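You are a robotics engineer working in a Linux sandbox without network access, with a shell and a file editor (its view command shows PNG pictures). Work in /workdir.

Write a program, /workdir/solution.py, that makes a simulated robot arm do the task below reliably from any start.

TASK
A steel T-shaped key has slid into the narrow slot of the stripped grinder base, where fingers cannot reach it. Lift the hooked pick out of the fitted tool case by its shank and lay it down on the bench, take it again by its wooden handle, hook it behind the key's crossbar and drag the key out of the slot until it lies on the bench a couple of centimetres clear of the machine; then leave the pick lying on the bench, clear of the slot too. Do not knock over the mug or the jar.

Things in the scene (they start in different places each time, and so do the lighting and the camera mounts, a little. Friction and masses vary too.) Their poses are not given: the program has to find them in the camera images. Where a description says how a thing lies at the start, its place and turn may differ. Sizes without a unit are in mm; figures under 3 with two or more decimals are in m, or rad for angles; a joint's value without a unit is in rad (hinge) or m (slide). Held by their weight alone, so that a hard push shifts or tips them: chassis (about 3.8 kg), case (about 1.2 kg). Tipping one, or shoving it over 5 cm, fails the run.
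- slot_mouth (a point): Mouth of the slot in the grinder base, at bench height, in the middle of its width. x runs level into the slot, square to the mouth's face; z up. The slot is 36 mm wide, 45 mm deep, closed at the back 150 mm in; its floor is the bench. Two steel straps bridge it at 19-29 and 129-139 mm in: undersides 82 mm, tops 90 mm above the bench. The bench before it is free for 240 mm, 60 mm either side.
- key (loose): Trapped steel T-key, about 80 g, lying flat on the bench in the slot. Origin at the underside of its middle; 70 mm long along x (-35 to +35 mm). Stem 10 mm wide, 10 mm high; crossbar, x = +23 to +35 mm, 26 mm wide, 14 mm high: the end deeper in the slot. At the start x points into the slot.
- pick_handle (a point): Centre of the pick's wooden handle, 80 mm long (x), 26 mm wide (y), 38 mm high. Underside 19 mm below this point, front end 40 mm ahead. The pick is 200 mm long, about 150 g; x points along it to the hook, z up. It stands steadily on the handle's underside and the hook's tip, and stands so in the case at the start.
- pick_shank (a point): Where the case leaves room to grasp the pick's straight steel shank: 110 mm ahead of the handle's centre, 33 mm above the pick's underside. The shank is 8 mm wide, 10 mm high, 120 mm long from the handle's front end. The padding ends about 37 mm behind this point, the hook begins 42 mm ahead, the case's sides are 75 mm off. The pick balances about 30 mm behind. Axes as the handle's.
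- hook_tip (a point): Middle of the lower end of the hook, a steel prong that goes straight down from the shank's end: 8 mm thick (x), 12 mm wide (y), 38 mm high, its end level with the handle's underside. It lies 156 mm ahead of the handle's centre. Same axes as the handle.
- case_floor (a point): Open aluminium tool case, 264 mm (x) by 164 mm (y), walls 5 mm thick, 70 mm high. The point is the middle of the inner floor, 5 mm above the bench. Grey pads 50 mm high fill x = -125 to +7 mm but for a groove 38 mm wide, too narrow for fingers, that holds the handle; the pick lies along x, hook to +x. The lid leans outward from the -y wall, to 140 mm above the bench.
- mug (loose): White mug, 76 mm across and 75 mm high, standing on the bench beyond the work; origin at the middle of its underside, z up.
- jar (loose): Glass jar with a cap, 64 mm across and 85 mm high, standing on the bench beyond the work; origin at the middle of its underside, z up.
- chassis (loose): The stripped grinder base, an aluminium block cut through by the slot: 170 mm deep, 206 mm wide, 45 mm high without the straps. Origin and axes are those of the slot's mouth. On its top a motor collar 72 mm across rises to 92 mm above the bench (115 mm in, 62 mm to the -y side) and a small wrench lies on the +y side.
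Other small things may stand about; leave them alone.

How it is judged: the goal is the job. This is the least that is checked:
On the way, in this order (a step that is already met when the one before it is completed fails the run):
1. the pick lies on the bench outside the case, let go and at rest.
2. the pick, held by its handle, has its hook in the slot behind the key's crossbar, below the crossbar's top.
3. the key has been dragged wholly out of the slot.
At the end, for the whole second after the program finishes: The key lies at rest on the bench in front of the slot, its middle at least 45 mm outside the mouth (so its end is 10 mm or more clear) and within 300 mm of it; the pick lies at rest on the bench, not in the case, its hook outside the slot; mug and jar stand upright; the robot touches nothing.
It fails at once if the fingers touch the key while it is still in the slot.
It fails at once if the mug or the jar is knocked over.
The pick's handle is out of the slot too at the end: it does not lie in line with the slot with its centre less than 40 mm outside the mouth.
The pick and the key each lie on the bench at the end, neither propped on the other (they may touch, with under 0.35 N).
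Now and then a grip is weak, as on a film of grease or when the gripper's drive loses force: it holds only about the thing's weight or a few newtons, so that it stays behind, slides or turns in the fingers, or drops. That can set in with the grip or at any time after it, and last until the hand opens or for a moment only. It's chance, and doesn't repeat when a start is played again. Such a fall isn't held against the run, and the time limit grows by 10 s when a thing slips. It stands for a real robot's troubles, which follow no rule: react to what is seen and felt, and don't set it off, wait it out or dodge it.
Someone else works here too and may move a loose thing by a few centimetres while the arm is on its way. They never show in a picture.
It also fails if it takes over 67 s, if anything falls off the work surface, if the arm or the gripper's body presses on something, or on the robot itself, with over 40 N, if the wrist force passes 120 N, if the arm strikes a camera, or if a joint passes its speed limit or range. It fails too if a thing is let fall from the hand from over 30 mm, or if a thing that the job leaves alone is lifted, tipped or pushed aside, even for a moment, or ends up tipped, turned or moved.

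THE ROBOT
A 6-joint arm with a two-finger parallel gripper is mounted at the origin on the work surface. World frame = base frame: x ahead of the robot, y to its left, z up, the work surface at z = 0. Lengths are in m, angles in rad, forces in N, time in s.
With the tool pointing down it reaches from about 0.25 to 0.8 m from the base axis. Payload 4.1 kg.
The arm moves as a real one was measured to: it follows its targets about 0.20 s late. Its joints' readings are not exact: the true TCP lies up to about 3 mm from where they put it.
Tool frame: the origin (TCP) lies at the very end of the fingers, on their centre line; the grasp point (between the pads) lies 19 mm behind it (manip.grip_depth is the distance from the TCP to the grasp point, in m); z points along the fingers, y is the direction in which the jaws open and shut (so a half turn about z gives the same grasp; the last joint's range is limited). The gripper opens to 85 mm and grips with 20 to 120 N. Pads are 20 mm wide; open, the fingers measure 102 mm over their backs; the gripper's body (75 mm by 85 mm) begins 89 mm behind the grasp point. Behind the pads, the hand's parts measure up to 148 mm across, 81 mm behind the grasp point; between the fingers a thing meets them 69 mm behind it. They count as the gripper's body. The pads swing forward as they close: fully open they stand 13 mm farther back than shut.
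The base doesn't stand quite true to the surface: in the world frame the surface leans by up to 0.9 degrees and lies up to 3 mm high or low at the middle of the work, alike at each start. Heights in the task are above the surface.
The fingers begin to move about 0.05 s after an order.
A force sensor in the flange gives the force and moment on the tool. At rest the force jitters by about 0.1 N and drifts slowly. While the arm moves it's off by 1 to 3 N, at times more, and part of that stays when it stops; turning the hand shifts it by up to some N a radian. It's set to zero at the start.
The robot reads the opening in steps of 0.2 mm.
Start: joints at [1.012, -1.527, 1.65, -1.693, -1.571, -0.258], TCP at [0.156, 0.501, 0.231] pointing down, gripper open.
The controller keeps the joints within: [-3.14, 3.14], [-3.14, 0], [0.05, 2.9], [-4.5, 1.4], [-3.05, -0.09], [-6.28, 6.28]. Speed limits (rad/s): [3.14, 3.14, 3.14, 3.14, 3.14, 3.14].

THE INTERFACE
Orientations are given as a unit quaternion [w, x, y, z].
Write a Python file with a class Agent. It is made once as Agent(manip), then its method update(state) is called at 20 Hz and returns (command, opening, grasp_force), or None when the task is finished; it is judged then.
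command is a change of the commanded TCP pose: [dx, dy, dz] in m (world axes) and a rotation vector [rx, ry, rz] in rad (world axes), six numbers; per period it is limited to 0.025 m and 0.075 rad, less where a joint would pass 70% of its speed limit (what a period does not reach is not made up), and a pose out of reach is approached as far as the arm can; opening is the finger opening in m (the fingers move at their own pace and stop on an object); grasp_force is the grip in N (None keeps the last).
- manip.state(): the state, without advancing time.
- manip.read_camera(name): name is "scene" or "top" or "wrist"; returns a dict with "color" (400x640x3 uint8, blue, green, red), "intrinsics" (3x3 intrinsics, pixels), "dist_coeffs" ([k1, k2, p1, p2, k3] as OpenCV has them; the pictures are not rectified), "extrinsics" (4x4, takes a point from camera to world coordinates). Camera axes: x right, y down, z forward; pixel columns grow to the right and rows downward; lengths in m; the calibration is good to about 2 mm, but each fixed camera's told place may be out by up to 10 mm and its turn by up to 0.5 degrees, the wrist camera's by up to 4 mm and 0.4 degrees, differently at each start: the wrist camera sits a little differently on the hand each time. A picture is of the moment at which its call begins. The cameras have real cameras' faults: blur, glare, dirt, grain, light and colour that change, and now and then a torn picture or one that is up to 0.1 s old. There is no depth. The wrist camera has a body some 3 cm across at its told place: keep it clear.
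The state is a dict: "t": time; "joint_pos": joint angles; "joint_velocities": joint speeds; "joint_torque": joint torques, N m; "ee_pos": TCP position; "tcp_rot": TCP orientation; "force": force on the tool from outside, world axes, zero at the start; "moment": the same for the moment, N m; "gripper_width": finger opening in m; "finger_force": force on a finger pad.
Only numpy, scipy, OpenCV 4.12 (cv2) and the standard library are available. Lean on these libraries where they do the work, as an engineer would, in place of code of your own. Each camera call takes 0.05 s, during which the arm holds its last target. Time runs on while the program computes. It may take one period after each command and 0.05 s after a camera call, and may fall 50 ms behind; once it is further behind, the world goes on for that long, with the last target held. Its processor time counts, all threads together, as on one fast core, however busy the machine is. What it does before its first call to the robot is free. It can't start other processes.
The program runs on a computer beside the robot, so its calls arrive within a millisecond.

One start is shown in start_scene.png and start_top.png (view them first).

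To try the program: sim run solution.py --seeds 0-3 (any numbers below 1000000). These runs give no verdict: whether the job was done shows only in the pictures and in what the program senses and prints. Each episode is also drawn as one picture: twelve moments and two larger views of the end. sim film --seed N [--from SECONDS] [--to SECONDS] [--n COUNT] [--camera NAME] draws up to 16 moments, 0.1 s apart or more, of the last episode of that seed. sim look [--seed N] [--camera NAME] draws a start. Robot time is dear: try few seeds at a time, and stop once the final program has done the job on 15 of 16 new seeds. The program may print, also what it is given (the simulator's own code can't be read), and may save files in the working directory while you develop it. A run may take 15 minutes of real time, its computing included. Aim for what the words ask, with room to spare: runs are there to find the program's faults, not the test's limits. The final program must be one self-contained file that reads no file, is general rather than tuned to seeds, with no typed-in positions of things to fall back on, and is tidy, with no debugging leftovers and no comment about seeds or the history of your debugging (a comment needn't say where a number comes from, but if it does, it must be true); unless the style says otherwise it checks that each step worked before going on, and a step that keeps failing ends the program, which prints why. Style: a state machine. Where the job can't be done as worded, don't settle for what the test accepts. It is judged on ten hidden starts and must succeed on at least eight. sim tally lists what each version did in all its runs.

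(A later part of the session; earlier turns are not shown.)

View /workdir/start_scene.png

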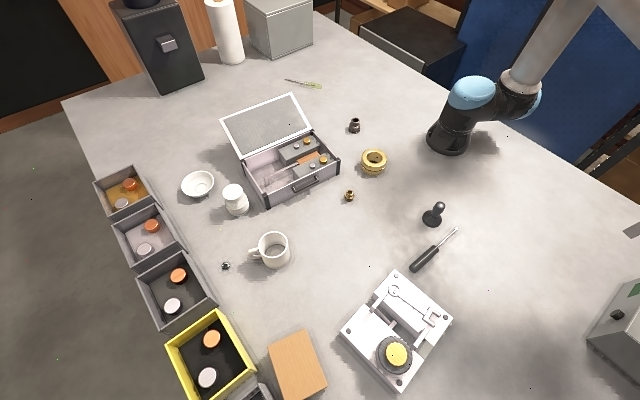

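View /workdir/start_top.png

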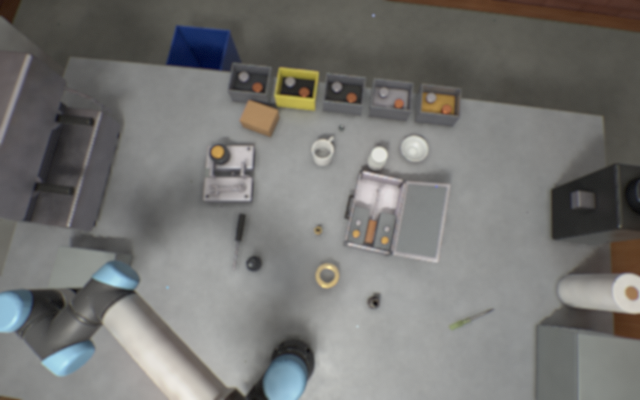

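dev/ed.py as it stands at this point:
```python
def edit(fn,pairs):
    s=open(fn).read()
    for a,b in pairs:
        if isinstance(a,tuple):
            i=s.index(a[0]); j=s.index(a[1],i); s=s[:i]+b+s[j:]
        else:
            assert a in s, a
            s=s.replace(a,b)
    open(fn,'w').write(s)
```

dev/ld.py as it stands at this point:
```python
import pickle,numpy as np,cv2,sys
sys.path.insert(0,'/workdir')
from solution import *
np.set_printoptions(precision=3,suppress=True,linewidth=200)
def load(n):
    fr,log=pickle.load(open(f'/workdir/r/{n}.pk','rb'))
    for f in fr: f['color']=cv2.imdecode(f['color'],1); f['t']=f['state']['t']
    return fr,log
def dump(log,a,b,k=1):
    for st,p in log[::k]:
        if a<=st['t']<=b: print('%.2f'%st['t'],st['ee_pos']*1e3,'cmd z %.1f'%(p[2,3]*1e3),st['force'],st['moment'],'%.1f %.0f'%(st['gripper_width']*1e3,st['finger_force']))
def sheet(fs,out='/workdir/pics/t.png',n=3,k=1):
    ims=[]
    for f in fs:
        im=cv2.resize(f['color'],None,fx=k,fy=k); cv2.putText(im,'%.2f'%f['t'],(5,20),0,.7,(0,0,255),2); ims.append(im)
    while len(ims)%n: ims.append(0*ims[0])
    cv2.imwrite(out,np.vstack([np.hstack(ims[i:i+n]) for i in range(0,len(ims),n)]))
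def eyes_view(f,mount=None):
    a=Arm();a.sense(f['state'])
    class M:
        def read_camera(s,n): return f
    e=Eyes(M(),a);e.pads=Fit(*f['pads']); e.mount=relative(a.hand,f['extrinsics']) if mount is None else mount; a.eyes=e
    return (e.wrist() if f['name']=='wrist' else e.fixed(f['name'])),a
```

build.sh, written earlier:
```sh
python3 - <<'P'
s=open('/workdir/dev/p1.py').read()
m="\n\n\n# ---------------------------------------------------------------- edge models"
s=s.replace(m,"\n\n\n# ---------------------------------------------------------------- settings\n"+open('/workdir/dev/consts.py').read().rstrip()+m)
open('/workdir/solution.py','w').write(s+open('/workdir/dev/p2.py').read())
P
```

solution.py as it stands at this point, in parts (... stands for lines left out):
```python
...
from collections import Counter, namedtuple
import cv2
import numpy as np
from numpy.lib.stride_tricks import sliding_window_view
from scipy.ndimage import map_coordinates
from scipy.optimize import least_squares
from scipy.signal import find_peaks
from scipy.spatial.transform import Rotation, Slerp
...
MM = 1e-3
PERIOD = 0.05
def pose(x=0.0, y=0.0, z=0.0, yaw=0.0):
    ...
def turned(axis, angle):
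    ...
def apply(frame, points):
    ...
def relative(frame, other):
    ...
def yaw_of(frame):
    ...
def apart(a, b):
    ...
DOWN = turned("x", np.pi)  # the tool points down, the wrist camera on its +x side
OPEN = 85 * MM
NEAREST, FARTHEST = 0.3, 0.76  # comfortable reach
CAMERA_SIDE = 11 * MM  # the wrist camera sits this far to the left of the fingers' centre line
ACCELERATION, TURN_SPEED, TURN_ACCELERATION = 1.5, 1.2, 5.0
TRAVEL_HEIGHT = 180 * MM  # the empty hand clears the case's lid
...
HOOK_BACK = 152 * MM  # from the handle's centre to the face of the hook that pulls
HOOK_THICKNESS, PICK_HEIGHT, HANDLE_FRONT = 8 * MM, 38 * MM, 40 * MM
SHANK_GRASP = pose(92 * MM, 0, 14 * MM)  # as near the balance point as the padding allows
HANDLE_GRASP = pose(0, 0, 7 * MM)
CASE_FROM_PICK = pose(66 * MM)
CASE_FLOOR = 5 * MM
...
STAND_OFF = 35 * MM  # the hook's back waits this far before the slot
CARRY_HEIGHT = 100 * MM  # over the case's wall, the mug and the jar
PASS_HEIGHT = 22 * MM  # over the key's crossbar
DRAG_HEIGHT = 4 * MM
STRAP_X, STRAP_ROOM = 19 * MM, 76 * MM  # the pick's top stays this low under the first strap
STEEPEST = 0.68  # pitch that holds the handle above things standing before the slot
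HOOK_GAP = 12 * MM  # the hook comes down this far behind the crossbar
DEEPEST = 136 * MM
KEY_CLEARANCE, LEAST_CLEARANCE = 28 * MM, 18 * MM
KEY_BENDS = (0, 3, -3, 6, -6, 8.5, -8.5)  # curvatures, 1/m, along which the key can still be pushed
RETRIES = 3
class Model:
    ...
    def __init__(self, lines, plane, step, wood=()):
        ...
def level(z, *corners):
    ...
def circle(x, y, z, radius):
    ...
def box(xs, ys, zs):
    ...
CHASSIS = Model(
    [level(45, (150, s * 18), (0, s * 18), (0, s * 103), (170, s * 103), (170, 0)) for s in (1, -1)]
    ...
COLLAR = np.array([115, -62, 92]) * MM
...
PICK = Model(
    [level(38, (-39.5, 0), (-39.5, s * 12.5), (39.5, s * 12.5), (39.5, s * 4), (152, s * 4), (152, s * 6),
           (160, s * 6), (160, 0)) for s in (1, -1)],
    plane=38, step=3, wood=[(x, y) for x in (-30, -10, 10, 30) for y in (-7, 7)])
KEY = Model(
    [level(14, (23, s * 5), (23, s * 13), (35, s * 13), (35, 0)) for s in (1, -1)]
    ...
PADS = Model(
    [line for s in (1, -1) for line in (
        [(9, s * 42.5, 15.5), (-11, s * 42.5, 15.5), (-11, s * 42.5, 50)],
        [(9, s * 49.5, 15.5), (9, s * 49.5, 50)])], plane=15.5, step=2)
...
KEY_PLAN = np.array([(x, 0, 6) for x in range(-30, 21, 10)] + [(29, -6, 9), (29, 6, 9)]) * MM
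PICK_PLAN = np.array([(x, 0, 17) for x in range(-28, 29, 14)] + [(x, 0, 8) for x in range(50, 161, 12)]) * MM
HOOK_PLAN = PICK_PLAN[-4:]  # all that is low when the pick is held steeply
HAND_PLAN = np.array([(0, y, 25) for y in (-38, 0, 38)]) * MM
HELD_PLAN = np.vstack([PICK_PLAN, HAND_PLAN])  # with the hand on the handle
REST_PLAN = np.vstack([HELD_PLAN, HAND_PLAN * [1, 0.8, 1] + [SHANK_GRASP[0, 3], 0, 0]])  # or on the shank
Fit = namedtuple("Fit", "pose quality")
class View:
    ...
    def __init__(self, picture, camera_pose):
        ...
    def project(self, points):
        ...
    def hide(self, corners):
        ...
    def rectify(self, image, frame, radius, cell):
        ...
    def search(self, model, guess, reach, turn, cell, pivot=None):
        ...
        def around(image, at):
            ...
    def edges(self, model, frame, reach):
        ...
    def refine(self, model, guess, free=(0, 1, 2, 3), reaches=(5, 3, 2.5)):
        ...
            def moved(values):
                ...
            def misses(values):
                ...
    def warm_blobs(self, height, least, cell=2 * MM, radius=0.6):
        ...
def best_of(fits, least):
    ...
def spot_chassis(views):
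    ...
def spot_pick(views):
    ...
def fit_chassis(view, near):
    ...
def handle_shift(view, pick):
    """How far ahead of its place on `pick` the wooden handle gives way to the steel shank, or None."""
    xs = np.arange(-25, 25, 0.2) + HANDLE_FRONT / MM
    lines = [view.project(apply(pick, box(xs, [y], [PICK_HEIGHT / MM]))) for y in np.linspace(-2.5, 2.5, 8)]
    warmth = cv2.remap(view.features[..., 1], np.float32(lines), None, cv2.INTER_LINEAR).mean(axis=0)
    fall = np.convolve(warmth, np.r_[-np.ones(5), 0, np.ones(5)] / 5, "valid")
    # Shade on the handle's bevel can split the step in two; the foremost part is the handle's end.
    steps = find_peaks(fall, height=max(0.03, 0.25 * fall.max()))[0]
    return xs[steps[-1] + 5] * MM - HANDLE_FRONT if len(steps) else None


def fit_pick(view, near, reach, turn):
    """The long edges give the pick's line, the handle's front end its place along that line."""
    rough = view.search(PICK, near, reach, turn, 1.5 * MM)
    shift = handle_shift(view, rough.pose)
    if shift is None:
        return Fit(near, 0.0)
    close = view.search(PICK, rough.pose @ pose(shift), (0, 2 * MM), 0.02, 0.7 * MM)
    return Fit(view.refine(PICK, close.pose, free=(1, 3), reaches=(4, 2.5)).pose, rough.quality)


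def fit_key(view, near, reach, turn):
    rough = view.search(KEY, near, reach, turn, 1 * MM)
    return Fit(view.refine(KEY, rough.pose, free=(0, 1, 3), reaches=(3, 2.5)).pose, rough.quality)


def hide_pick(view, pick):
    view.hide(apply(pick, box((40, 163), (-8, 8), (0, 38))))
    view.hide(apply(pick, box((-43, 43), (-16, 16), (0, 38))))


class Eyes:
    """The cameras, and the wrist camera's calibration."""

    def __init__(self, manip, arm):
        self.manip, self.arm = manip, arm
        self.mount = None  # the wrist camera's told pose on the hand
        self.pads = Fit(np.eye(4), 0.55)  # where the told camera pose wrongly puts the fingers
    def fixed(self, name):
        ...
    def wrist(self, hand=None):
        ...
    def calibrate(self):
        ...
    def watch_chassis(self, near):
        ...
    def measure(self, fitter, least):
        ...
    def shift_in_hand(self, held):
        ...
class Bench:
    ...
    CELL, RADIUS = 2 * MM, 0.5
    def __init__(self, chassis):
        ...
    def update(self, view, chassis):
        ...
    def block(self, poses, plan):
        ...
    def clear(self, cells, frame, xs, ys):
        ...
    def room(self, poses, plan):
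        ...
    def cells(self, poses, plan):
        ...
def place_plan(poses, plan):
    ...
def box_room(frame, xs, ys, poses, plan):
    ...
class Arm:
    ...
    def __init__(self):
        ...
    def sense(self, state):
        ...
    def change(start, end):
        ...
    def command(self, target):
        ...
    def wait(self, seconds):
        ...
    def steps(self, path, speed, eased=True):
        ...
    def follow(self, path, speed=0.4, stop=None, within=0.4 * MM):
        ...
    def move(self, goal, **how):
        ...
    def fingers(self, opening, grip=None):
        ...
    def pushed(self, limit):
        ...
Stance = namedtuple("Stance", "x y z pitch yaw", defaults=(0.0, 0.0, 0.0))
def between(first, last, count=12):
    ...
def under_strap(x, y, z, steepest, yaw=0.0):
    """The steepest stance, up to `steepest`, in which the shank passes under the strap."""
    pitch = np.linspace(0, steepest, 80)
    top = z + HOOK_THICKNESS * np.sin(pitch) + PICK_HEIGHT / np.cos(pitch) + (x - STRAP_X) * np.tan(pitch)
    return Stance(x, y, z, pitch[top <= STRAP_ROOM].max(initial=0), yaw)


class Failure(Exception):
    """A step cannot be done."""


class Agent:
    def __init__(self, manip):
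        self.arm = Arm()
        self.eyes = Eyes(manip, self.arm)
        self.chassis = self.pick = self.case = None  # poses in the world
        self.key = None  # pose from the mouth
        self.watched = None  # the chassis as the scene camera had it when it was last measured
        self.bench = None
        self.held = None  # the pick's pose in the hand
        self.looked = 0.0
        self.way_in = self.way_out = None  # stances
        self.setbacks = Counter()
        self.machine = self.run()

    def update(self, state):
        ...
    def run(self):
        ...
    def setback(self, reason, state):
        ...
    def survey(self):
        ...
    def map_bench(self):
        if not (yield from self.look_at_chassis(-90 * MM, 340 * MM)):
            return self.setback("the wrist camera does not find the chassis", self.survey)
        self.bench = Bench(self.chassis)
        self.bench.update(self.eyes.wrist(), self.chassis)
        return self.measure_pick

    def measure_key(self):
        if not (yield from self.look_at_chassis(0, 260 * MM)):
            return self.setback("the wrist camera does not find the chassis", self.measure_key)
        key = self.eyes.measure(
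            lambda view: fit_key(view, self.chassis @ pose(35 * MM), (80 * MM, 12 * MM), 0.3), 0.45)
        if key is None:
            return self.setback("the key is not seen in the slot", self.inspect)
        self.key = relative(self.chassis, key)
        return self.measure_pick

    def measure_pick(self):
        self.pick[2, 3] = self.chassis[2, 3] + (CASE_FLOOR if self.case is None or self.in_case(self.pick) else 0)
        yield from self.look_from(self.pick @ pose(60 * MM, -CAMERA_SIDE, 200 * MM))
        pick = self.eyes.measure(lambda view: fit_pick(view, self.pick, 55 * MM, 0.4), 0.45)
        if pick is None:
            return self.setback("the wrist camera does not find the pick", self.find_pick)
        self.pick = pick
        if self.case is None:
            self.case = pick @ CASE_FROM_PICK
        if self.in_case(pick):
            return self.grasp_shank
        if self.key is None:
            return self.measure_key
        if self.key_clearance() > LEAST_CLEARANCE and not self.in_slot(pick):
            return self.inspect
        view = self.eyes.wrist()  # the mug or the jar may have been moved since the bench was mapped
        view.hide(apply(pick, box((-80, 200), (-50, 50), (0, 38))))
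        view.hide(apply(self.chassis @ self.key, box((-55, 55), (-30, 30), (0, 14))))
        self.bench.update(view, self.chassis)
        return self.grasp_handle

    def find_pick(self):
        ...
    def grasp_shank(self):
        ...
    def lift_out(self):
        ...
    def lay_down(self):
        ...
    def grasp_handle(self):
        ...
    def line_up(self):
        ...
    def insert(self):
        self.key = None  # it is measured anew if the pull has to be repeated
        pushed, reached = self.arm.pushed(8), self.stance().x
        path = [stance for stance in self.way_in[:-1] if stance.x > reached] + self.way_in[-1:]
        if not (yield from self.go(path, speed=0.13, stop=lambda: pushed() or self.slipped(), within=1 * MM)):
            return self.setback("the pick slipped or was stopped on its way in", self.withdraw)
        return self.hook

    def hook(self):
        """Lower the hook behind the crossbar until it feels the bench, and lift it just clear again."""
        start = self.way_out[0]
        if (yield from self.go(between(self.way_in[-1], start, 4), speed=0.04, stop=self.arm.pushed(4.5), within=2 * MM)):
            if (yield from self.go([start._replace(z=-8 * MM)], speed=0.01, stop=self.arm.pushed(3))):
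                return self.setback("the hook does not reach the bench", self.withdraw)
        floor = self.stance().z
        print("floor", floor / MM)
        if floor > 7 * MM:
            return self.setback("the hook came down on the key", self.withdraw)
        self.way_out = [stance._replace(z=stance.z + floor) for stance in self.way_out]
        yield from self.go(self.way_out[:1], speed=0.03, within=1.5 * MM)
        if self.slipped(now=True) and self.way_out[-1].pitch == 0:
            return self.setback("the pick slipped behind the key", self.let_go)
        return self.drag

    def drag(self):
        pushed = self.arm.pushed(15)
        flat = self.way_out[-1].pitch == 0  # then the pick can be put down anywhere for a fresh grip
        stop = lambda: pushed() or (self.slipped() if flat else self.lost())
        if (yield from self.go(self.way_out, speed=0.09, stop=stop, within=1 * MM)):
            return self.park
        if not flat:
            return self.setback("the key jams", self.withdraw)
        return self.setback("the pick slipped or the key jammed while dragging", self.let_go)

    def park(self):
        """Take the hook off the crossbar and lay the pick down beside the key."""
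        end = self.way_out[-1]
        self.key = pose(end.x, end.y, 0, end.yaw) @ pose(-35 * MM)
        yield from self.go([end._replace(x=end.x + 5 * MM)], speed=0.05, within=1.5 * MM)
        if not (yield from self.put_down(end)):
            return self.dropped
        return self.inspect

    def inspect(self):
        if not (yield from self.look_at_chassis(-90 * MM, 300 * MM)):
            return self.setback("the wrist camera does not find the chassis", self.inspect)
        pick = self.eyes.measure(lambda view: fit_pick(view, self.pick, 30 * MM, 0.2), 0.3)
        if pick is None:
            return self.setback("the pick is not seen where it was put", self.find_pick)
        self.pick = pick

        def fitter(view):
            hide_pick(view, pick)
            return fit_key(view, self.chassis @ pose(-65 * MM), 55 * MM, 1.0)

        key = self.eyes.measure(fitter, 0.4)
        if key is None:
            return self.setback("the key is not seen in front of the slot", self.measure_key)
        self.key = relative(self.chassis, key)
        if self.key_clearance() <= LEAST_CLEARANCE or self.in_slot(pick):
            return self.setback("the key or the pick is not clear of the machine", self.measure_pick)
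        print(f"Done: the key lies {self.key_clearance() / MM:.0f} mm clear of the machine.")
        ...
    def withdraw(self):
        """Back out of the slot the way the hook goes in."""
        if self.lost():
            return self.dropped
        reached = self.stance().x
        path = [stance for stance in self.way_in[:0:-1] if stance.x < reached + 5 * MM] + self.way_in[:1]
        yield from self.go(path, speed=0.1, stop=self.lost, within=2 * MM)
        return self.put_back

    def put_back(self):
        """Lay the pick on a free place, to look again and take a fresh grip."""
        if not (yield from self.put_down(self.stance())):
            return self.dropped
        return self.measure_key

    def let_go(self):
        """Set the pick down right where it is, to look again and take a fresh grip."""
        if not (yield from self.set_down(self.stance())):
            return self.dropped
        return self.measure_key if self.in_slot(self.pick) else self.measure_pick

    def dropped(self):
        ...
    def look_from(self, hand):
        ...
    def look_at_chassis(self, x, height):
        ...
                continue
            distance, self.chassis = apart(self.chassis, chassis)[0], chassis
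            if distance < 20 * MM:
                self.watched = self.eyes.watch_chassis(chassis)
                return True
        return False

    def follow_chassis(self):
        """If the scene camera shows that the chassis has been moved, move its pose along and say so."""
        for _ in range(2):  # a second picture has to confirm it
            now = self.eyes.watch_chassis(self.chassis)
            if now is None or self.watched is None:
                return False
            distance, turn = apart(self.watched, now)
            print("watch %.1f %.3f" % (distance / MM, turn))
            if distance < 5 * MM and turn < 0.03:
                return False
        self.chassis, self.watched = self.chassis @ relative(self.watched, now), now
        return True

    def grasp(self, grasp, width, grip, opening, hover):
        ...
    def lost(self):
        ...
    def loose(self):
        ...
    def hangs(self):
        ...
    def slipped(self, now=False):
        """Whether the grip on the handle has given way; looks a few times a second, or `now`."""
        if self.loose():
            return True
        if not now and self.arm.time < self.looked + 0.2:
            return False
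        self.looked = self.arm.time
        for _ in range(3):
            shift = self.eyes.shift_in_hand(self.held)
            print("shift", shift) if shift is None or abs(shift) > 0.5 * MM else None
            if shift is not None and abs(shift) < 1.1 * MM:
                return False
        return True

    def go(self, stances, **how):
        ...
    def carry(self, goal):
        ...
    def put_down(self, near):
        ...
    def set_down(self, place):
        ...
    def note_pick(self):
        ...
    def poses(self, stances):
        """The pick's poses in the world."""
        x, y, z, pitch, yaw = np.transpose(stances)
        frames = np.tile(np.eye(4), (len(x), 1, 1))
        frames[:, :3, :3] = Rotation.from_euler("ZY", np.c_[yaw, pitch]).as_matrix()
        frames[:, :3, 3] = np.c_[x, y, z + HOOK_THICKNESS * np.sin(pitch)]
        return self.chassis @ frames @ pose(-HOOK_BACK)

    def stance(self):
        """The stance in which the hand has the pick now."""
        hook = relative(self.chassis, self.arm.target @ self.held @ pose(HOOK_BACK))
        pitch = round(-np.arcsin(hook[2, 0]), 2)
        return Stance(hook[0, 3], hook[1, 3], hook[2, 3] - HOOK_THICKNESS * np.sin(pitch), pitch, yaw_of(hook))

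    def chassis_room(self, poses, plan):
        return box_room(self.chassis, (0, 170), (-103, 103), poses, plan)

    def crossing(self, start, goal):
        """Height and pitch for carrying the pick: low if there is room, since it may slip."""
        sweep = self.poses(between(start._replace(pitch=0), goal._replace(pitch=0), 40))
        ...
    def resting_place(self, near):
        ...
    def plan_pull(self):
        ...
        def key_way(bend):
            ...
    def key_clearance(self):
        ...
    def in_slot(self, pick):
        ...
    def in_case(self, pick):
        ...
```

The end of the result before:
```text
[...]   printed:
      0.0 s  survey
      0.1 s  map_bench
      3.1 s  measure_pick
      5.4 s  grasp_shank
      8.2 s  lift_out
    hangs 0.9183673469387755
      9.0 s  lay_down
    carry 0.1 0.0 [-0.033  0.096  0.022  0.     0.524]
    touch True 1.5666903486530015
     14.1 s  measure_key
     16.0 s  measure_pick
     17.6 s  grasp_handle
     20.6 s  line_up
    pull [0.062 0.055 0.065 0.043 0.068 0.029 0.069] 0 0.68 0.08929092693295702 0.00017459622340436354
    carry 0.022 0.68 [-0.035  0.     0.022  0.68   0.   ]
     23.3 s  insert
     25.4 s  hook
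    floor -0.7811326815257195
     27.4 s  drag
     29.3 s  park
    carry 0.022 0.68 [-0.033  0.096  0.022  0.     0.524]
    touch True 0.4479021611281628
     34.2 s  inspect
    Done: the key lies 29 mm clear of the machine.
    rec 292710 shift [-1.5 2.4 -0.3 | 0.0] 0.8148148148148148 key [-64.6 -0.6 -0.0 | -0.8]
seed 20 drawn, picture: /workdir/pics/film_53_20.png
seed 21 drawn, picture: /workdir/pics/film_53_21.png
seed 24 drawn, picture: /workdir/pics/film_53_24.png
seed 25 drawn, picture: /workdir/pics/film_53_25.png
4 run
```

```bash
cd /workdir; python3 - <<'E'
import sys; sys.path.insert(0,'dev')
from ed import edit
edit('dev/p2.py',[
(("    warmth = cv2.remap(view.features","def fit_pick"),'''    light, warmth = cv2.remap(view.features, np.float32(lines), None, cv2.INTER_LINEAR).mean(axis=0).T
    dimming, cooling = (np.convolve(profile, np.r_[-np.ones(5), 0, np.ones(5)] / 5, "valid")
                        for profile in (light, warmth))
    if cooling.max() < 0.03:
        return None
    # In shade the handle's bevel is black, not brown: its end is then a step in brightness just ahead.
    steps = cooling + 0.15 * np.abs(dimming)
    steps[cooling.argmax() + 20:] = 0
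    peaks = find_peaks(steps, height=0.35 * steps[max(cooling.argmax() - 3, 0):].max())[0]
    return xs[peaks[-1] + 5] * MM - HANDLE_FRONT if len(peaks) else None


'''),
("if shift is not None and abs(shift) < 1.1 * MM:","if shift is not None and -4 * MM < shift < 1.2 * MM:  # a sagging hook shows as a forward shift"),
])
E
sh dev/build.sh; python3 - <<'E'
import sys,glob,time; sys.path.insert(0,'dev')
from ld import *
for fn in sorted(glob.glob('r/*.pk')):
    n=fn[2:-3]; fr,log=load(n)
    w=[f for f in fr if f['name']=='wrist']; mount=eyes_view(w[0])[1].eyes.mount; o=[]; q=[]
    for f in w:
        if .02<f['state']['gripper_width']<.027:
            v,a=eyes_view(f,mount); r=a.eyes.shift_in_hand(f['held']); o.append(r and round(r*1e3,1))
        elif 4<f['t']<7:
            v,a=eyes_view(f,mount); r=fit_pick(v,f['pick'],25*MM,.2); q.append(round(r.pose[0,3].item()*1e3,1))
    print(n,q,*o)
fr,log=load('324488'); dump(log,20.3,23,3)
E
```

```text
290582 [463.5, 463.6, 463.8, 463.8] 0.2 0.2 0.2 4.6 4.8 4.8 0.2 0.2 0.2 0.2 -0.0 -0.0 -0.0 -0.0 -0.0 0.2 0.2 0.2 0.2 0.2
291248 [382.0, 382.0, 382.6, 382.6] 0.6 0.6 0.6 0.2 0.2 0.2 0.2 0.2 0.2 -0.0 0.2 0.2 0.2 0.2 0.2 0.4 0.2
292710 [422.8, 422.8, 423.1, 423.1] 0.8 0.8 0.8 0.2 0.2 0.2 0.2 0.2 0.2 0.2 0.2 0.2 0.2 0.2 0.2 0.2
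294884 [466.6, 466.5, 467.1, 467.4] 0.8 0.8 0.8 0.2 -0.2 -0.2 -0.2 -0.2 -0.0 -0.2 -0.0 -0.0 -0.0 -0.0 -0.0 -0.0
296065 [456.7, 456.7, 457.8, 457.8, 457.8] -0.8 -0.8 -0.8 -0.0 -0.2 -0.2 -0.2 -0.2 -0.2 -0.2 -0.2 -0.0 -0.0 -0.0 -0.0
297414 [413.3, 413.3, 413.8, 414.0] 0.6 0.8 0.8 0.2 0.2 0.2 0.2 0.2 0.2 0.2 0.2 -0.0 0.2 0.2 0.2 0.6 0.6 0.6 0.2 0.2 0.2 0.2 0.2 0.2 0.2 0.2 0.2 0.2 0.6 0.6 0.6 0.2 0.2 0.2 0.2 0.2 0.2 0.2 0.2 0.2 0.2
297592 [351.2, 351.2, 352.7, 352.5] 1.4 1.4 1.4 0.2 -0.0 -0.0 0.2 0.2 0.2 0.2 0.2 0.2 0.2 0.2 0.2 0.2 0.2 0.2 0.2
301742 [370.2, 370.2, 371.5, 371.6] -0.4 -0.4 -0.4 -0.2 -0.2 -0.2 -0.4 -0.2 -0.2 -0.2 -0.2 -0.2 -0.2 -0.2 -0.0
304485 [376.9, 376.9, 378.0, 378.2, 378.2] 1.2 1.2 1.2 0.2 0.2 0.2 -0.0 -0.0 0.2 0.2 -0.0 0.2 0.2 0.2 0.2 0.2 0.2
307464 [413.5, 413.5, 414.7, 414.9] 1.0 1.0 1.0 0.2 0.2 0.2 -0.0 -0.0 0.2 0.2 0.4 0.2 0.2 0.2 0.2 0.2
313668 [382.0, 382.0, 383.4, 383.4] 1.2 1.2 1.2 0.2 0.2 0.2 0.2 -0.0 -0.0 -0.0 -0.0 -0.0 -0.0 0.2 -0.0 -0.0 -0.0 -0.0 -0.0 -0.0 -0.0 -0.0 -0.0 -0.0 0.2 0.2
324488 [445.9, 445.9, 446.0, 446.0] 0.4 0.4 0.4 0.4 0.2 0.6 0.6 0.6 0.2 0.2 0.2 0.2 0.2 0.2 0.2 0.2 0.2 0.2 0.2 0.2 0.2 0.2 0.2 0.2 0.2 0.2 0.2
325989 [322.4, 322.4, 322.8, 322.8] 0.8 0.8 0.8 0.4 0.4 0.4 0.4 0.2 0.4 0.4 0.4 0.4 0.4 0.4 0.4 0.8 0.6 0.6 0.4 0.4 0.4 0.4 0.4 0.4 0.6 0.6 0.6 0.6 0.8 0.8 0.8 0.4 0.4 0.4 0.4 0.2 0.4 0.4 0.4 0.4 0.4
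20.53 [550.684 -83.369  27.914] cmd z 28.1 [ 2.857 -0.428 -0.417] [-0.16  -0.603 -0.227] 23.2 53
20.68 [551.479 -79.724  27.979] cmd z 28.0 [ 1.315  1.153 -0.9  ] [0.149 0.002 0.028] 25.1 18
20.83 [551.077 -81.245  27.913] cmd z 28.0 [ 0.963  0.528 -0.623] [0.01  0.024 0.018] 25.1 18
21.11 [550.736 -82.185  27.953] cmd z 28.1 [ 1.001  0.363 -0.227] [-0.063 -0.011 -0.018] 24.9 21
21.26 [550.988 -82.863  27.982] cmd z 28.1 [ 0.96   0.474 -0.644] [ 0.037  0.019 -0.015] 24.9 21
21.41 [552.907 -87.295  28.   ] cmd z 28.1 [-0.281  0.499 -1.052] [ 0.005 -0.033 -0.015] 24.9 21
21.56 [554.559 -90.93   27.978] cmd z 28.1 [ 0.31   0.055 -0.055] [-0.048 -0.019 -0.001] 24.9 21
21.71 [555.162 -92.082  27.113] cmd z 21.1 [0.072 0.198 0.328] [-0.042 -0.027 -0.008] 24.9 21
21.86 [555.267 -92.361  22.398] cmd z 14.1 [0.768 0.374 0.222] [-0.072  0.039 -0.004] 24.7 21
22.01 [555.189 -92.384  16.822] cmd z 14.1 [ 1.035  0.836 -1.276] [-0.061  0.041  0.02 ] 24.7 21
22.16 [555.232 -92.417  14.644] cmd z 12.9 [ 0.738 -0.247  2.35 ] [0.025 0.012 0.009] 24.7 21
22.31 [555.357 -92.471  13.408] cmd z 11.1 [-0.548  0.331  1.454] [0.05  0.243 0.018] 24.7 22
22.46 [555.356 -92.475  11.769] cmd z 9.4 [0.76  0.088 2.193] [0.044 0.279 0.039] 24.7 23
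22.61 [555.358 -92.476  10.049] cmd z 7.6 [-0.696  0.983  2.944] [-0.003  0.294 -0.021] 24.7 24
22.76 [555.345 -92.466   8.551] cmd z 9.5 [-0.352  0.889  3.121] [-0.024  0.175 -0.021] 24.7 25
22.91 [555.254 -92.423   8.947] cmd z 9.5 [-0.     0.491 -0.319] [0.002 0.038 0.012] 24.9 22
```

```bash
cd /workdir; python3 - <<'E'
import sys; sys.path.insert(0,'dev')
from ed import edit
edit('dev/p2.py',[
("""        self.key = None  # pose from the mouth
""","""        self.key = None  # pose from the mouth
        self.key_known = False  # it has been seen there, and not disturbed since
        self.hooked = False  # the hook is behind the crossbar
"""),
("""        self.key = relative(self.chassis, key)
        return self.measure_pick
""","""        self.key, self.key_known = relative(self.chassis, key), True
        return self.measure_pick
"""),
(("        if self.key is None:\n            return self.measure_key","        view = self.eyes.wrist()  # the mug"),
'''        hook = self.stance_of(pick)
        self.hooked = self.hooked and abs(hook.y) < 25 * MM and abs(hook.yaw) < 0.8
        if self.hooked:  # the shank hides the key, which has come as far as the hook has
            self.key = key_before(hook._replace(x=min(hook.x, -self.key_clearance())))
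            return self.grasp_handle
        if not self.key_known:
            return self.measure_key
        if self.key_clearance() > LEAST_CLEARANCE and not self.in_slot(pick):
            return self.inspect
'''),
("class Failure(",'''def key_before(hook):
    """Pose of the key whose crossbar the hook touches."""
    return pose(hook.x, hook.y, 0, hook.yaw) @ pose(-35 * MM)


class Failure('''),
("""        self.key = None  # it is measured anew if the pull has to be repeated
""",""),
("""        self.way_out = [stance._replace(z=stance.z + floor)""","""        self.hooked, self.key_known = True, False
        self.way_out = [stance._replace(z=stance.z + floor)"""),
("""        if self.slipped(now=True) and self.way_out[-1].pitch == 0:
            return self.setback("the pick slipped behind the key", self.let_go)
""",""),
("""            return self.setback("the key jams", self.withdraw)""","""            return self.setback("the pick was lost or the key jammed while dragging", self.withdraw)"""),
("        self.key = pose(end.x, end.y, 0, end.yaw) @ pose(-35 * MM)\n","        self.key, self.hooked = key_before(end), False\n"),
("""        self.key = relative(self.chassis, key)
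        if self.key_clearance() <=""","""        self.key, self.key_known = relative(self.chassis, key), True
        if self.key_clearance() <="""),
("""        reached = self.stance().x
        path = [stance for stance in self.way_in[:0:-1]""","""        # A sagging hook may bring the key along, so its way out is kept free of the pick.
        self.key, self.key_known, self.hooked = key_before(self.way_out[-1]), False, False
        reached = self.stance().x
        path = [stance for stance in self.way_in[:0:-1]"""),
("""        if not (yield from self.put_down(self.stance())):
            return self.dropped
        return self.measure_key
""","""        if not (yield from self.put_down(self.stance())):
            return self.dropped
        return self.measure_pick if self.key_known else self.measure_key
"""),
("return self.measure_key if self.in_slot(self.pick) else self.measure_pick","return self.measure_pick"),
(("    def stance(self)","        pitch = round"),'''    def stance(self):
        """The stance in which the hand has the pick now."""
        return self.stance_of(self.arm.target @ self.held)

    def stance_of(self, pick):
        hook = relative(self.chassis, pick @ pose(HOOK_BACK))
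'''),
("""        self.chassis, self.watched = self.chassis @ relative(self.watched, now), now
""","""        self.chassis, self.watched, self.key_known = self.chassis @ relative(self.watched, now), now, False
"""),
])
E
sh dev/build.sh
cat solution.py dev/rec_tail.py - > dev/fault.py <<'E'
_A2=Agent
class Agent(_A2):
    n=0
    def slipped(s,now=False):
        if s.hooked and s.n==0 and s.stance().x<.06: s.n=1; return True
        return super().slipped(now)
    def lost(s):
        if s.hooked and s.n==1 and s.stance().x<-.008: s.n=2; s.arm.opening=.05
        return s.arm.opening>.04 or super().lost()
    def dropped(s):
        r=yield from super().dropped()
        s.pick=s.pick@pose(.02,.09,0,1.0)
        return r
E
sim run dev/fault.py --seeds 4 | cut -c1-170
```

```text
seed 4: stopped at 87.00 s: out of time (87.0 s, 0.92 s of it while the program computed)
  peaks (forces smoothed over 0.04 s; joint_speed as a share of its limit): {'wrist_N': 21.43, 'joint_speed': 0.39}
  printed:
      0.0 s  survey
      0.1 s  map_bench
            m [0.83, 0.82] [569.6 231.6 0.6 | 74.2]
      2.5 s  measure_pick
            m [0.71, 0.72] [382.2 -321.3 5.6 | -5.9]
      4.9 s  grasp_shank
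            m [0.57, 0.58] [383.5 -321.2 5.6 | -5.8]
      7.7 s  lift_out
    hangs 0.75
      8.4 s  lay_down
    watch 0.3 0.002
    rest [-0.045  0.     0.     0.     0.131] 0.03456279355287552
    carry 0.1 0.0 [-0.045  0.     0.022  0.     0.131]
    touch True 3.8347084630790307
     13.1 s  measure_key
            m [0.77, 0.75] [569.9 232.7 0.3 | 74.3]
            m [0.85, 0.85] [584.8 283.2 0.3 | 72.1]
     14.9 s  measure_pick
            m [0.75, 0.74] [536.1 36.1 0.3 | 82.0]
     16.4 s  grasp_handle
            m [0.58, 0.58] [535.7 36.0 0.3 | 81.5]
     19.5 s  line_up
    watch 0.2 0.001
    pull [0.099 0.08  0.099 0.061 0.098 0.046 0.097] 0 0.0 0.10007964814642129 -0.001976619436834179
    carry 0.022 0.0 [-0.035 -0.002  0.022  0.     0.   ]
    watch 0.2 0.001
     20.8 s  insert
     22.7 s  hook
    floor 0.9766998998986759
     24.5 s  drag
     25.5 s  setback: the pick slipped or the key jammed while dragging
     25.5 s  let_go
    touch True 0.8558785270157715
     26.7 s  measure_pick
            m [0.74, 0.74] [549.7 152.5 0.3 | 74.5]
     28.3 s  grasp_handle
            m [0.54, 0.54] [549.4 152.4 0.3 | 74.3]
     31.3 s  line_up
    watch 0.1 0.001
    pull [0.099 0.08  0.099 0.061 0.099 0.047 0.098] 0 0.0 0.08143331520522566 -0.0017355624958215279
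     32.0 s  insert
     32.5 s  hook
     34.7 s  setback: the hook does not reach the bench
     34.7 s  withdraw
     36.6 s  put_back
    rest [-0.045  0.072  0.     0.     0.393] 0.03578013946723518
    carry 0.022 0.0 [-0.045  0.072  0.022  0.     0.393]
    touch False -6.0
     39.8 s  measure_key
            m [0.78, 0.78] [569.9 232.5 0.3 | 74.3]
            m [0.53, 0.53] [597.9 331.8 0.3 | 74.1]
     41.9 s  measure_pick
            m [0.7, 0.71] [506.7 57.2 0.3 | 97.1]
     43.5 s  grasp_handle
            m [0.53, 0.53] [506.5 57.4 0.3 | 97.1]
     46.5 s  line_up
    watch 0.1 0.001
    pull [-0.006 -0.006 -0.006 -0.006 -0.003 -0.007 -0.003] -6 0.68 0.136 -0.00022159176166932173
    carry 0.1 0.0 [-0.035 -0.003  0.022  0.68   0.   ]
    watch 0.1 0.001
     49.7 s  insert
    shift -0.011000000000000051
    shift -0.012800000000000044
    shift -0.014200000000000039
     52.3 s  setback: the pick slipped or was stopped on its way in
     52.3 s  withdraw
     54.5 s  put_back
    rest [-0.045 -0.084  0.     0.    -0.393] 0.03115659338235855
    carry 0.1 0.0 [-0.045 -0.084  0.022  0.    -0.393]
    touch True 0.21076784949004054
     59.2 s  measure_key
            m [0.77, 0.76] [569.9 232.5 0.3 | 74.3]
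            m [0.52, 0.52] [597.8 331.7 0.3 | 74.1]
     61.3 s  measure_pick
            m [0.7, 0.72] [544.5 46.3 0.3 | 51.8]
     62.8 s  grasp_handle
            m [0.58, 0.58] [544.2 46.4 0.3 | 52.1]
    rec 313668 shift [1.2 -0.3 -3.5 | 0.0] 0.9537037037037037 key [103.0 -0.1 -0.0 | -0.2]
     66.0 s  line_up
    watch 0.2 0.001
    pull [-0.006 -0.006 -0.006 -0.006 -0.006 -0.007 -0.007] 0 0.68 0.136 -0.00020555504650527154
    carry 0.1 0.0 [-0.035 -0.     0.022  0.68   0.   ]
    watch 0.1 0.000
     69.1 s  insert
    shift -0.006200000000000067
    shift -0.01080000000000005
    shift -0.012600000000000045
     71.7 s  setback: the pick slipped or was stopped on its way in
     71.7 s  withdraw
     74.0 s  put_back
    rest [-0.045  0.084  0.     0.     0.393] 0.03415039405226707
    carry 0.1 0.0 [-0.045  0.084  0.022  0.     0.393]
    touch True 0.9296342574310157
     78.6 s  measure_key
            m [0.78, 0.77] [569.9 232.6 0.3 | 74.3]
            m [0.53, 0.52] [597.9 331.7 0.3 | 74.0]
     80.6 s  measure_pick
            m [0.75, 0.74] [495.2 60.0 0.3 | 96.7]
     82.2 s  grasp_handle
            m [0.55, 0.55] [495.0 59.9 0.3 | 96.4]
     85.3 s  line_up
    watch 0.1 0.000
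    pull [-0.006 -0.006 -0.006 -0.006 -0.006 -0.007 -0.007] 0 0.68 0.136 -0.0003038163659669878
    carry 0.1 0.0 [-0.035 -0.     0.022  0.68   0.   ]
seed 4 drawn, picture: /workdir/pics/film_54_4.png
1 run
```

```bash
cd /workdir; python3 - <<'E'
import sys; sys.path.insert(0,'dev')
from ld import *
fr,log=load('313668'); w=[f for f in fr if f['name']=='wrist']
sheet([min(w,key=lambda f:abs(f['t']-t)) for t in(28.2,32.4,41.8,43.4,52.2,61.2)])
dump(log,31.3,35,4)
E
```

View /workdir/pics/t.png

```text
31.68 [549.293 152.377   8.606] cmd z 21.1 [ 0.629  0.289 -2.456] [-0.119  0.034  0.01 ] 23.2 59
31.88 [549.44  152.384  21.52 ] cmd z 29.3 [ 0.581 -0.004 -0.97 ] [-0.087  0.025 -0.002] 23.2 59
32.13 [549.38  152.392  28.443] cmd z 29.3 [-0.674 -0.285 -2.235] [-0.126  0.057  0.001] 23.2 59
32.38 [551.269 159.863  29.135] cmd z 29.3 [ 0.355  0.147 -1.932] [-0.052  0.007  0.002] 23.2 59
32.63 [552.112 163.11   29.023] cmd z 25.7 [ 0.446  0.528 -1.335] [-0.077  0.017  0.014] 23.2 59
32.83 [552.208 163.412  24.864] cmd z 18.5 [ 0.25  0.41 -0.49] [ 0.023 -0.015  0.005] 23.2 59
33.03 [552.256 163.459  18.21 ] cmd z 11.3 [ 0.648 -0.108 -0.981] [-0.045  0.007  0.008] 25.3 13
33.23 [552.184 163.455  12.69 ] cmd z 11.3 [ 0.804 -0.146 -0.416] [-0.043 -0.005  0.018] 25.4 12
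33.43 [552.305 163.508  11.144] cmd z 9.4 [0.548 0.711 0.915] [0.072 0.178 0.022] 25.4 12
33.63 [552.305 163.514   9.383] cmd z 7.5 [0.    0.003 1.346] [0.049 0.175 0.003] 25.4 12
33.83 [552.303 163.514   7.48 ] cmd z 5.5 [0.243 0.095 1.741] [0.041 0.183 0.011] 25.4 12
34.03 [552.301 163.518   5.565] cmd z 3.6 [0.077 1.004 1.564] [0.07  0.163 0.019] 25.4 12
34.23 [552.301 163.514   3.647] cmd z 1.7 [-0.074  0.287  1.411] [0.059 0.185 0.015] 25.4 12
34.43 [552.295 163.518   1.723] cmd z -0.2 [-0.472  0.543  1.075] [0.067 0.183 0.032] 25.6 12
34.63 [552.287 163.513  -0.018] cmd z -0.7 [0.104 0.243 1.856] [0.056 0.164 0.015] 25.6 12
34.83 [552.212 163.503  -0.386] cmd z 6.6 [ 0.343  0.439 -1.269] [ 0.018 -0.015  0.013] 25.6 12
```

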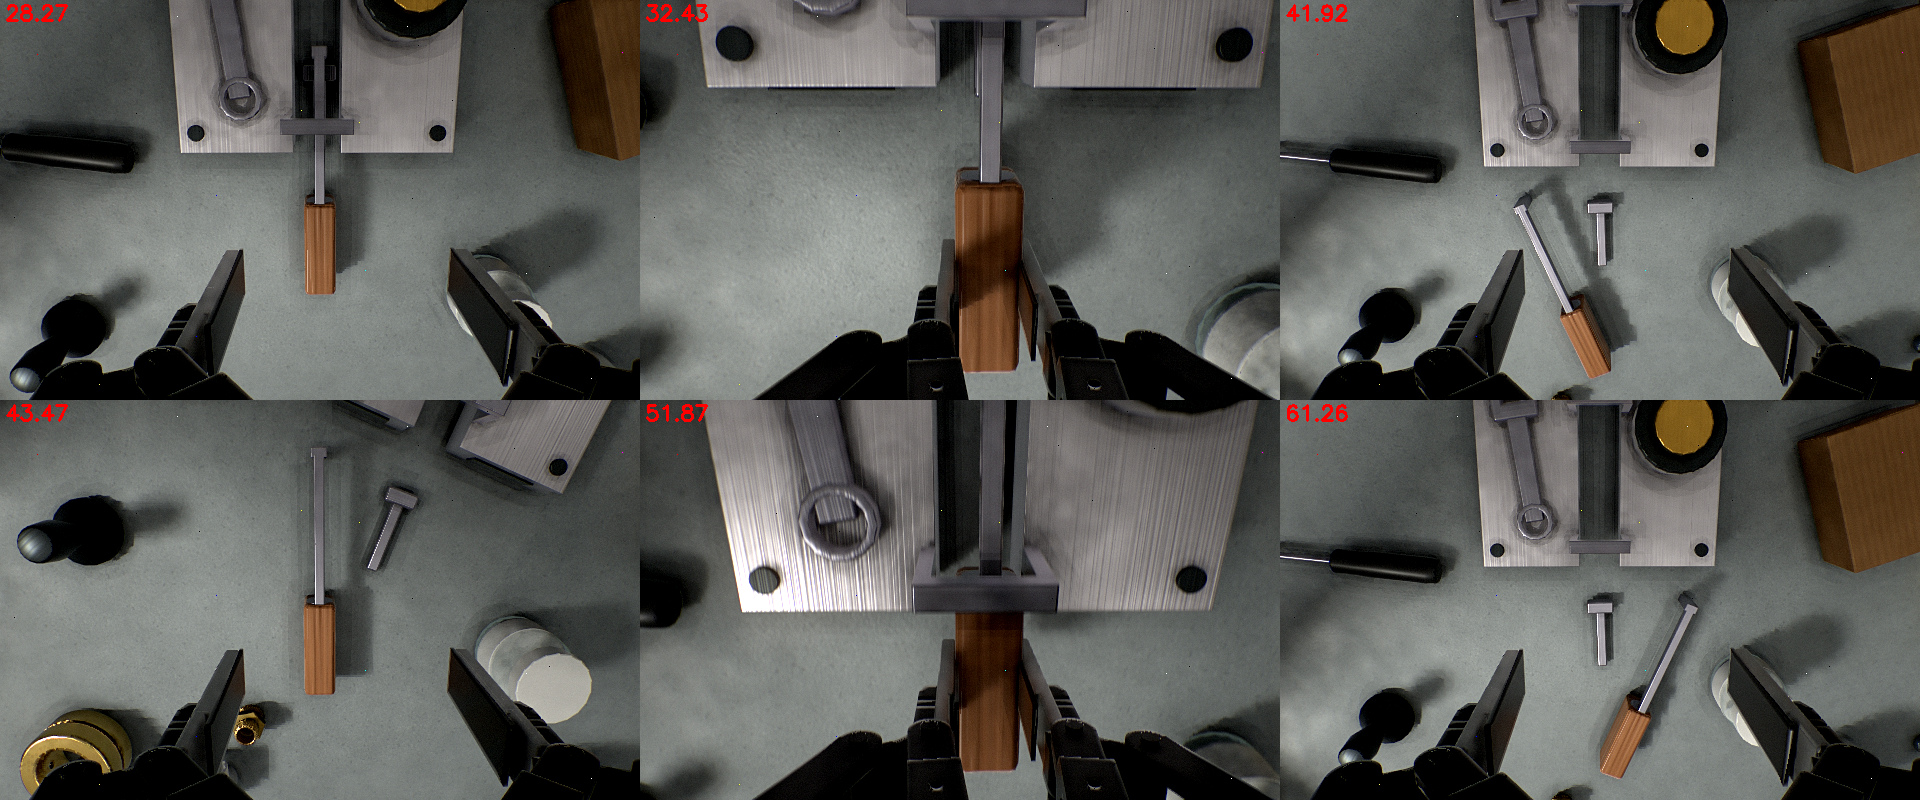

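```bash
cd /workdir; python3 - <<'E'
import sys; sys.path.insert(0,'dev')
from ed import edit
edit('dev/p2.py',[
(("def fit_key(","class Eyes"),'''def fit_key(view, chassis, pick):
    """The key in the slot or before it.  The straps and the pick have like edges, so they are left out."""
    for strap in ((17, 31), (127, 141)):
        view.hide(apply(chassis, box(strap, (-32, 32), (82, 90))))
    view.hide(apply(pick, box((40, 163), (-8, 8), (0, 38))))
    view.hide(apply(pick, box((-43, 43), (-16, 16), (0, 38))))
    rough = max(view.search(KEY, chassis @ pose(40 * MM), (65 * MM, 10 * MM), 0.25, 1 * MM),
                view.search(KEY, chassis @ pose(-65 * MM), 45 * MM, 0.9, 1.2 * MM), key=lambda fit: fit.quality)
    return Fit(view.refine(KEY, rough.pose, free=(0, 1, 3), reaches=(3, 2.5)).pose, rough.quality)


'''),
(("        key = self.eyes.measure(\n","        return self.measure_pick"),'''        if not self.look_at_key():
            return self.setback("the key is not seen", self.measure_key)
'''),
(("\n        def fitter(view):","        if self.key_clearance() <="),'''        if not self.look_at_key() or self.key_clearance() < 0:
            return self.setback("the key is not seen before the slot", self.measure_key)
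'''),
("""    def follow_chassis(self):""","""    def look_at_key(self):
        key = self.eyes.measure(lambda view: fit_key(view, self.chassis, self.pick), 0.42)
        self.key_known = key is not None
        if self.key_known:
            self.key = relative(self.chassis, key)
        return self.key_known

    def follow_chassis(self):"""),
(("        start = self.way_out[0]\n","        self.hooked, self.key_known = True"),'''        start, floor = self.way_out[0], 0.0
        for path, speed, force in ((between(self.way_in[-1], start, 4), 0.04, 4.5),
                                   ([start._replace(z=-7 * MM)], 0.01, 3.0)):
            pushed = self.arm.pushed(force)
            if not (yield from self.go(path, speed=speed, stop=lambda: pushed() or self.loose(), within=2 * MM)):
                floor = 0.0 if self.loose() else self.stance().z  # in a weak grip the hook sinks by itself
                break
        print("floor", floor / MM)
        if floor > 7 * MM:
            return self.setback("the hook came down on the key", self.withdraw)
'''),
("shift is not None and -4 * MM < shift < 1.2 * MM:  # a sagging hook shows as a forward shift","shift is not None and shift < 1.2 * MM:  # sagging and staying behind both show as a forward shift"),
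("""        yield from self.go(self.way_out[:1], speed=0.03, within=1.5 * MM)
""","""        yield from self.go(self.way_out[:1], speed=0.04, within=1.5 * MM)
"""),
])
E
sh dev/build.sh; python3 - <<'E'
import sys,glob,time; sys.path.insert(0,'dev')
from ld import *
for fn in sorted(glob.glob('r/*.pk')):
    n=fn[2:-3]; fr,log=load(n)
    w=[f for f in fr if f['name']=='wrist']; mount=eyes_view(w[0])[1].eyes.mount; seen={}
    for f in w:
        z=f['state']['ee_pos'][2]
        if f['t']>10 and (.255<z<.265 or .295<z<.305): seen[round(f['t'])]=f
    o=[]
    for f in seen.values():
        v,a=eyes_view(f,mount); t=time.process_time(); r=fit_key(v,f['chassis'],f['pick']); t=time.process_time()-t; k=relative(f['chassis'],r.pose)
        v.hide(apply(r.pose,box((-35,35),(-13,13),(0,14)))); r2=fit_key(v,f['chassis'],f['pick'])
        o.append('x%.0f q%.2f (next %.2f)'%(k[0,3]*1e3,r.quality,r2.quality))
    print(n,*o,'%.2fs'%t,sep=' | ')
E
```

```text
290582 | x50 q0.77 (next 0.23) | x50 q0.77 (next 0.23) | x-65 q0.80 (next 0.21) | 0.26s
291248 | x52 q0.68 (next 0.30) | x-65 q0.72 (next 0.22) | 0.21s
292710 | x42 q0.72 (next 0.31) | x-64 q0.71 (next 0.25) | 0.22s
294884 | x51 q0.79 (next 0.31) | x-64 q0.67 (next 0.30) | 0.22s
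296065 | x47 q0.76 (next 0.42) | x-67 q0.72 (next 0.21) | 0.22s
297414 | x52 q0.49 (next 0.25) | x53 q0.49 (next 0.27) | x53 q0.47 (next 0.26) | 0.21s
297592 | x49 q0.77 (next 0.47) | x-66 q0.74 (next 0.23) | 0.29s
301742 | x56 q0.80 (next 0.24) | x-65 q0.62 (next 0.19) | 0.23s
304485 | x53 q0.81 (next 0.41) | x-66 q0.73 (next 0.39) | 0.24s
307464 | x45 q0.71 (next 0.29) | x-68 q0.70 (next 0.29) | 0.22s
313668 | x53 q0.81 (next 0.34) | x-76 q0.69 (next 0.38) | x-77 q0.69 (next 0.37) | 0.24s
324488 | x52 q0.81 (next 0.31) | x52 q0.81 (next 0.35) | x-64 q0.68 (next 0.23) | 0.22s
325989 | x54 q0.71 (next 0.31) | x54 q0.72 (next 0.36) | x54 q0.73 (next 0.32) | 0.22s
```

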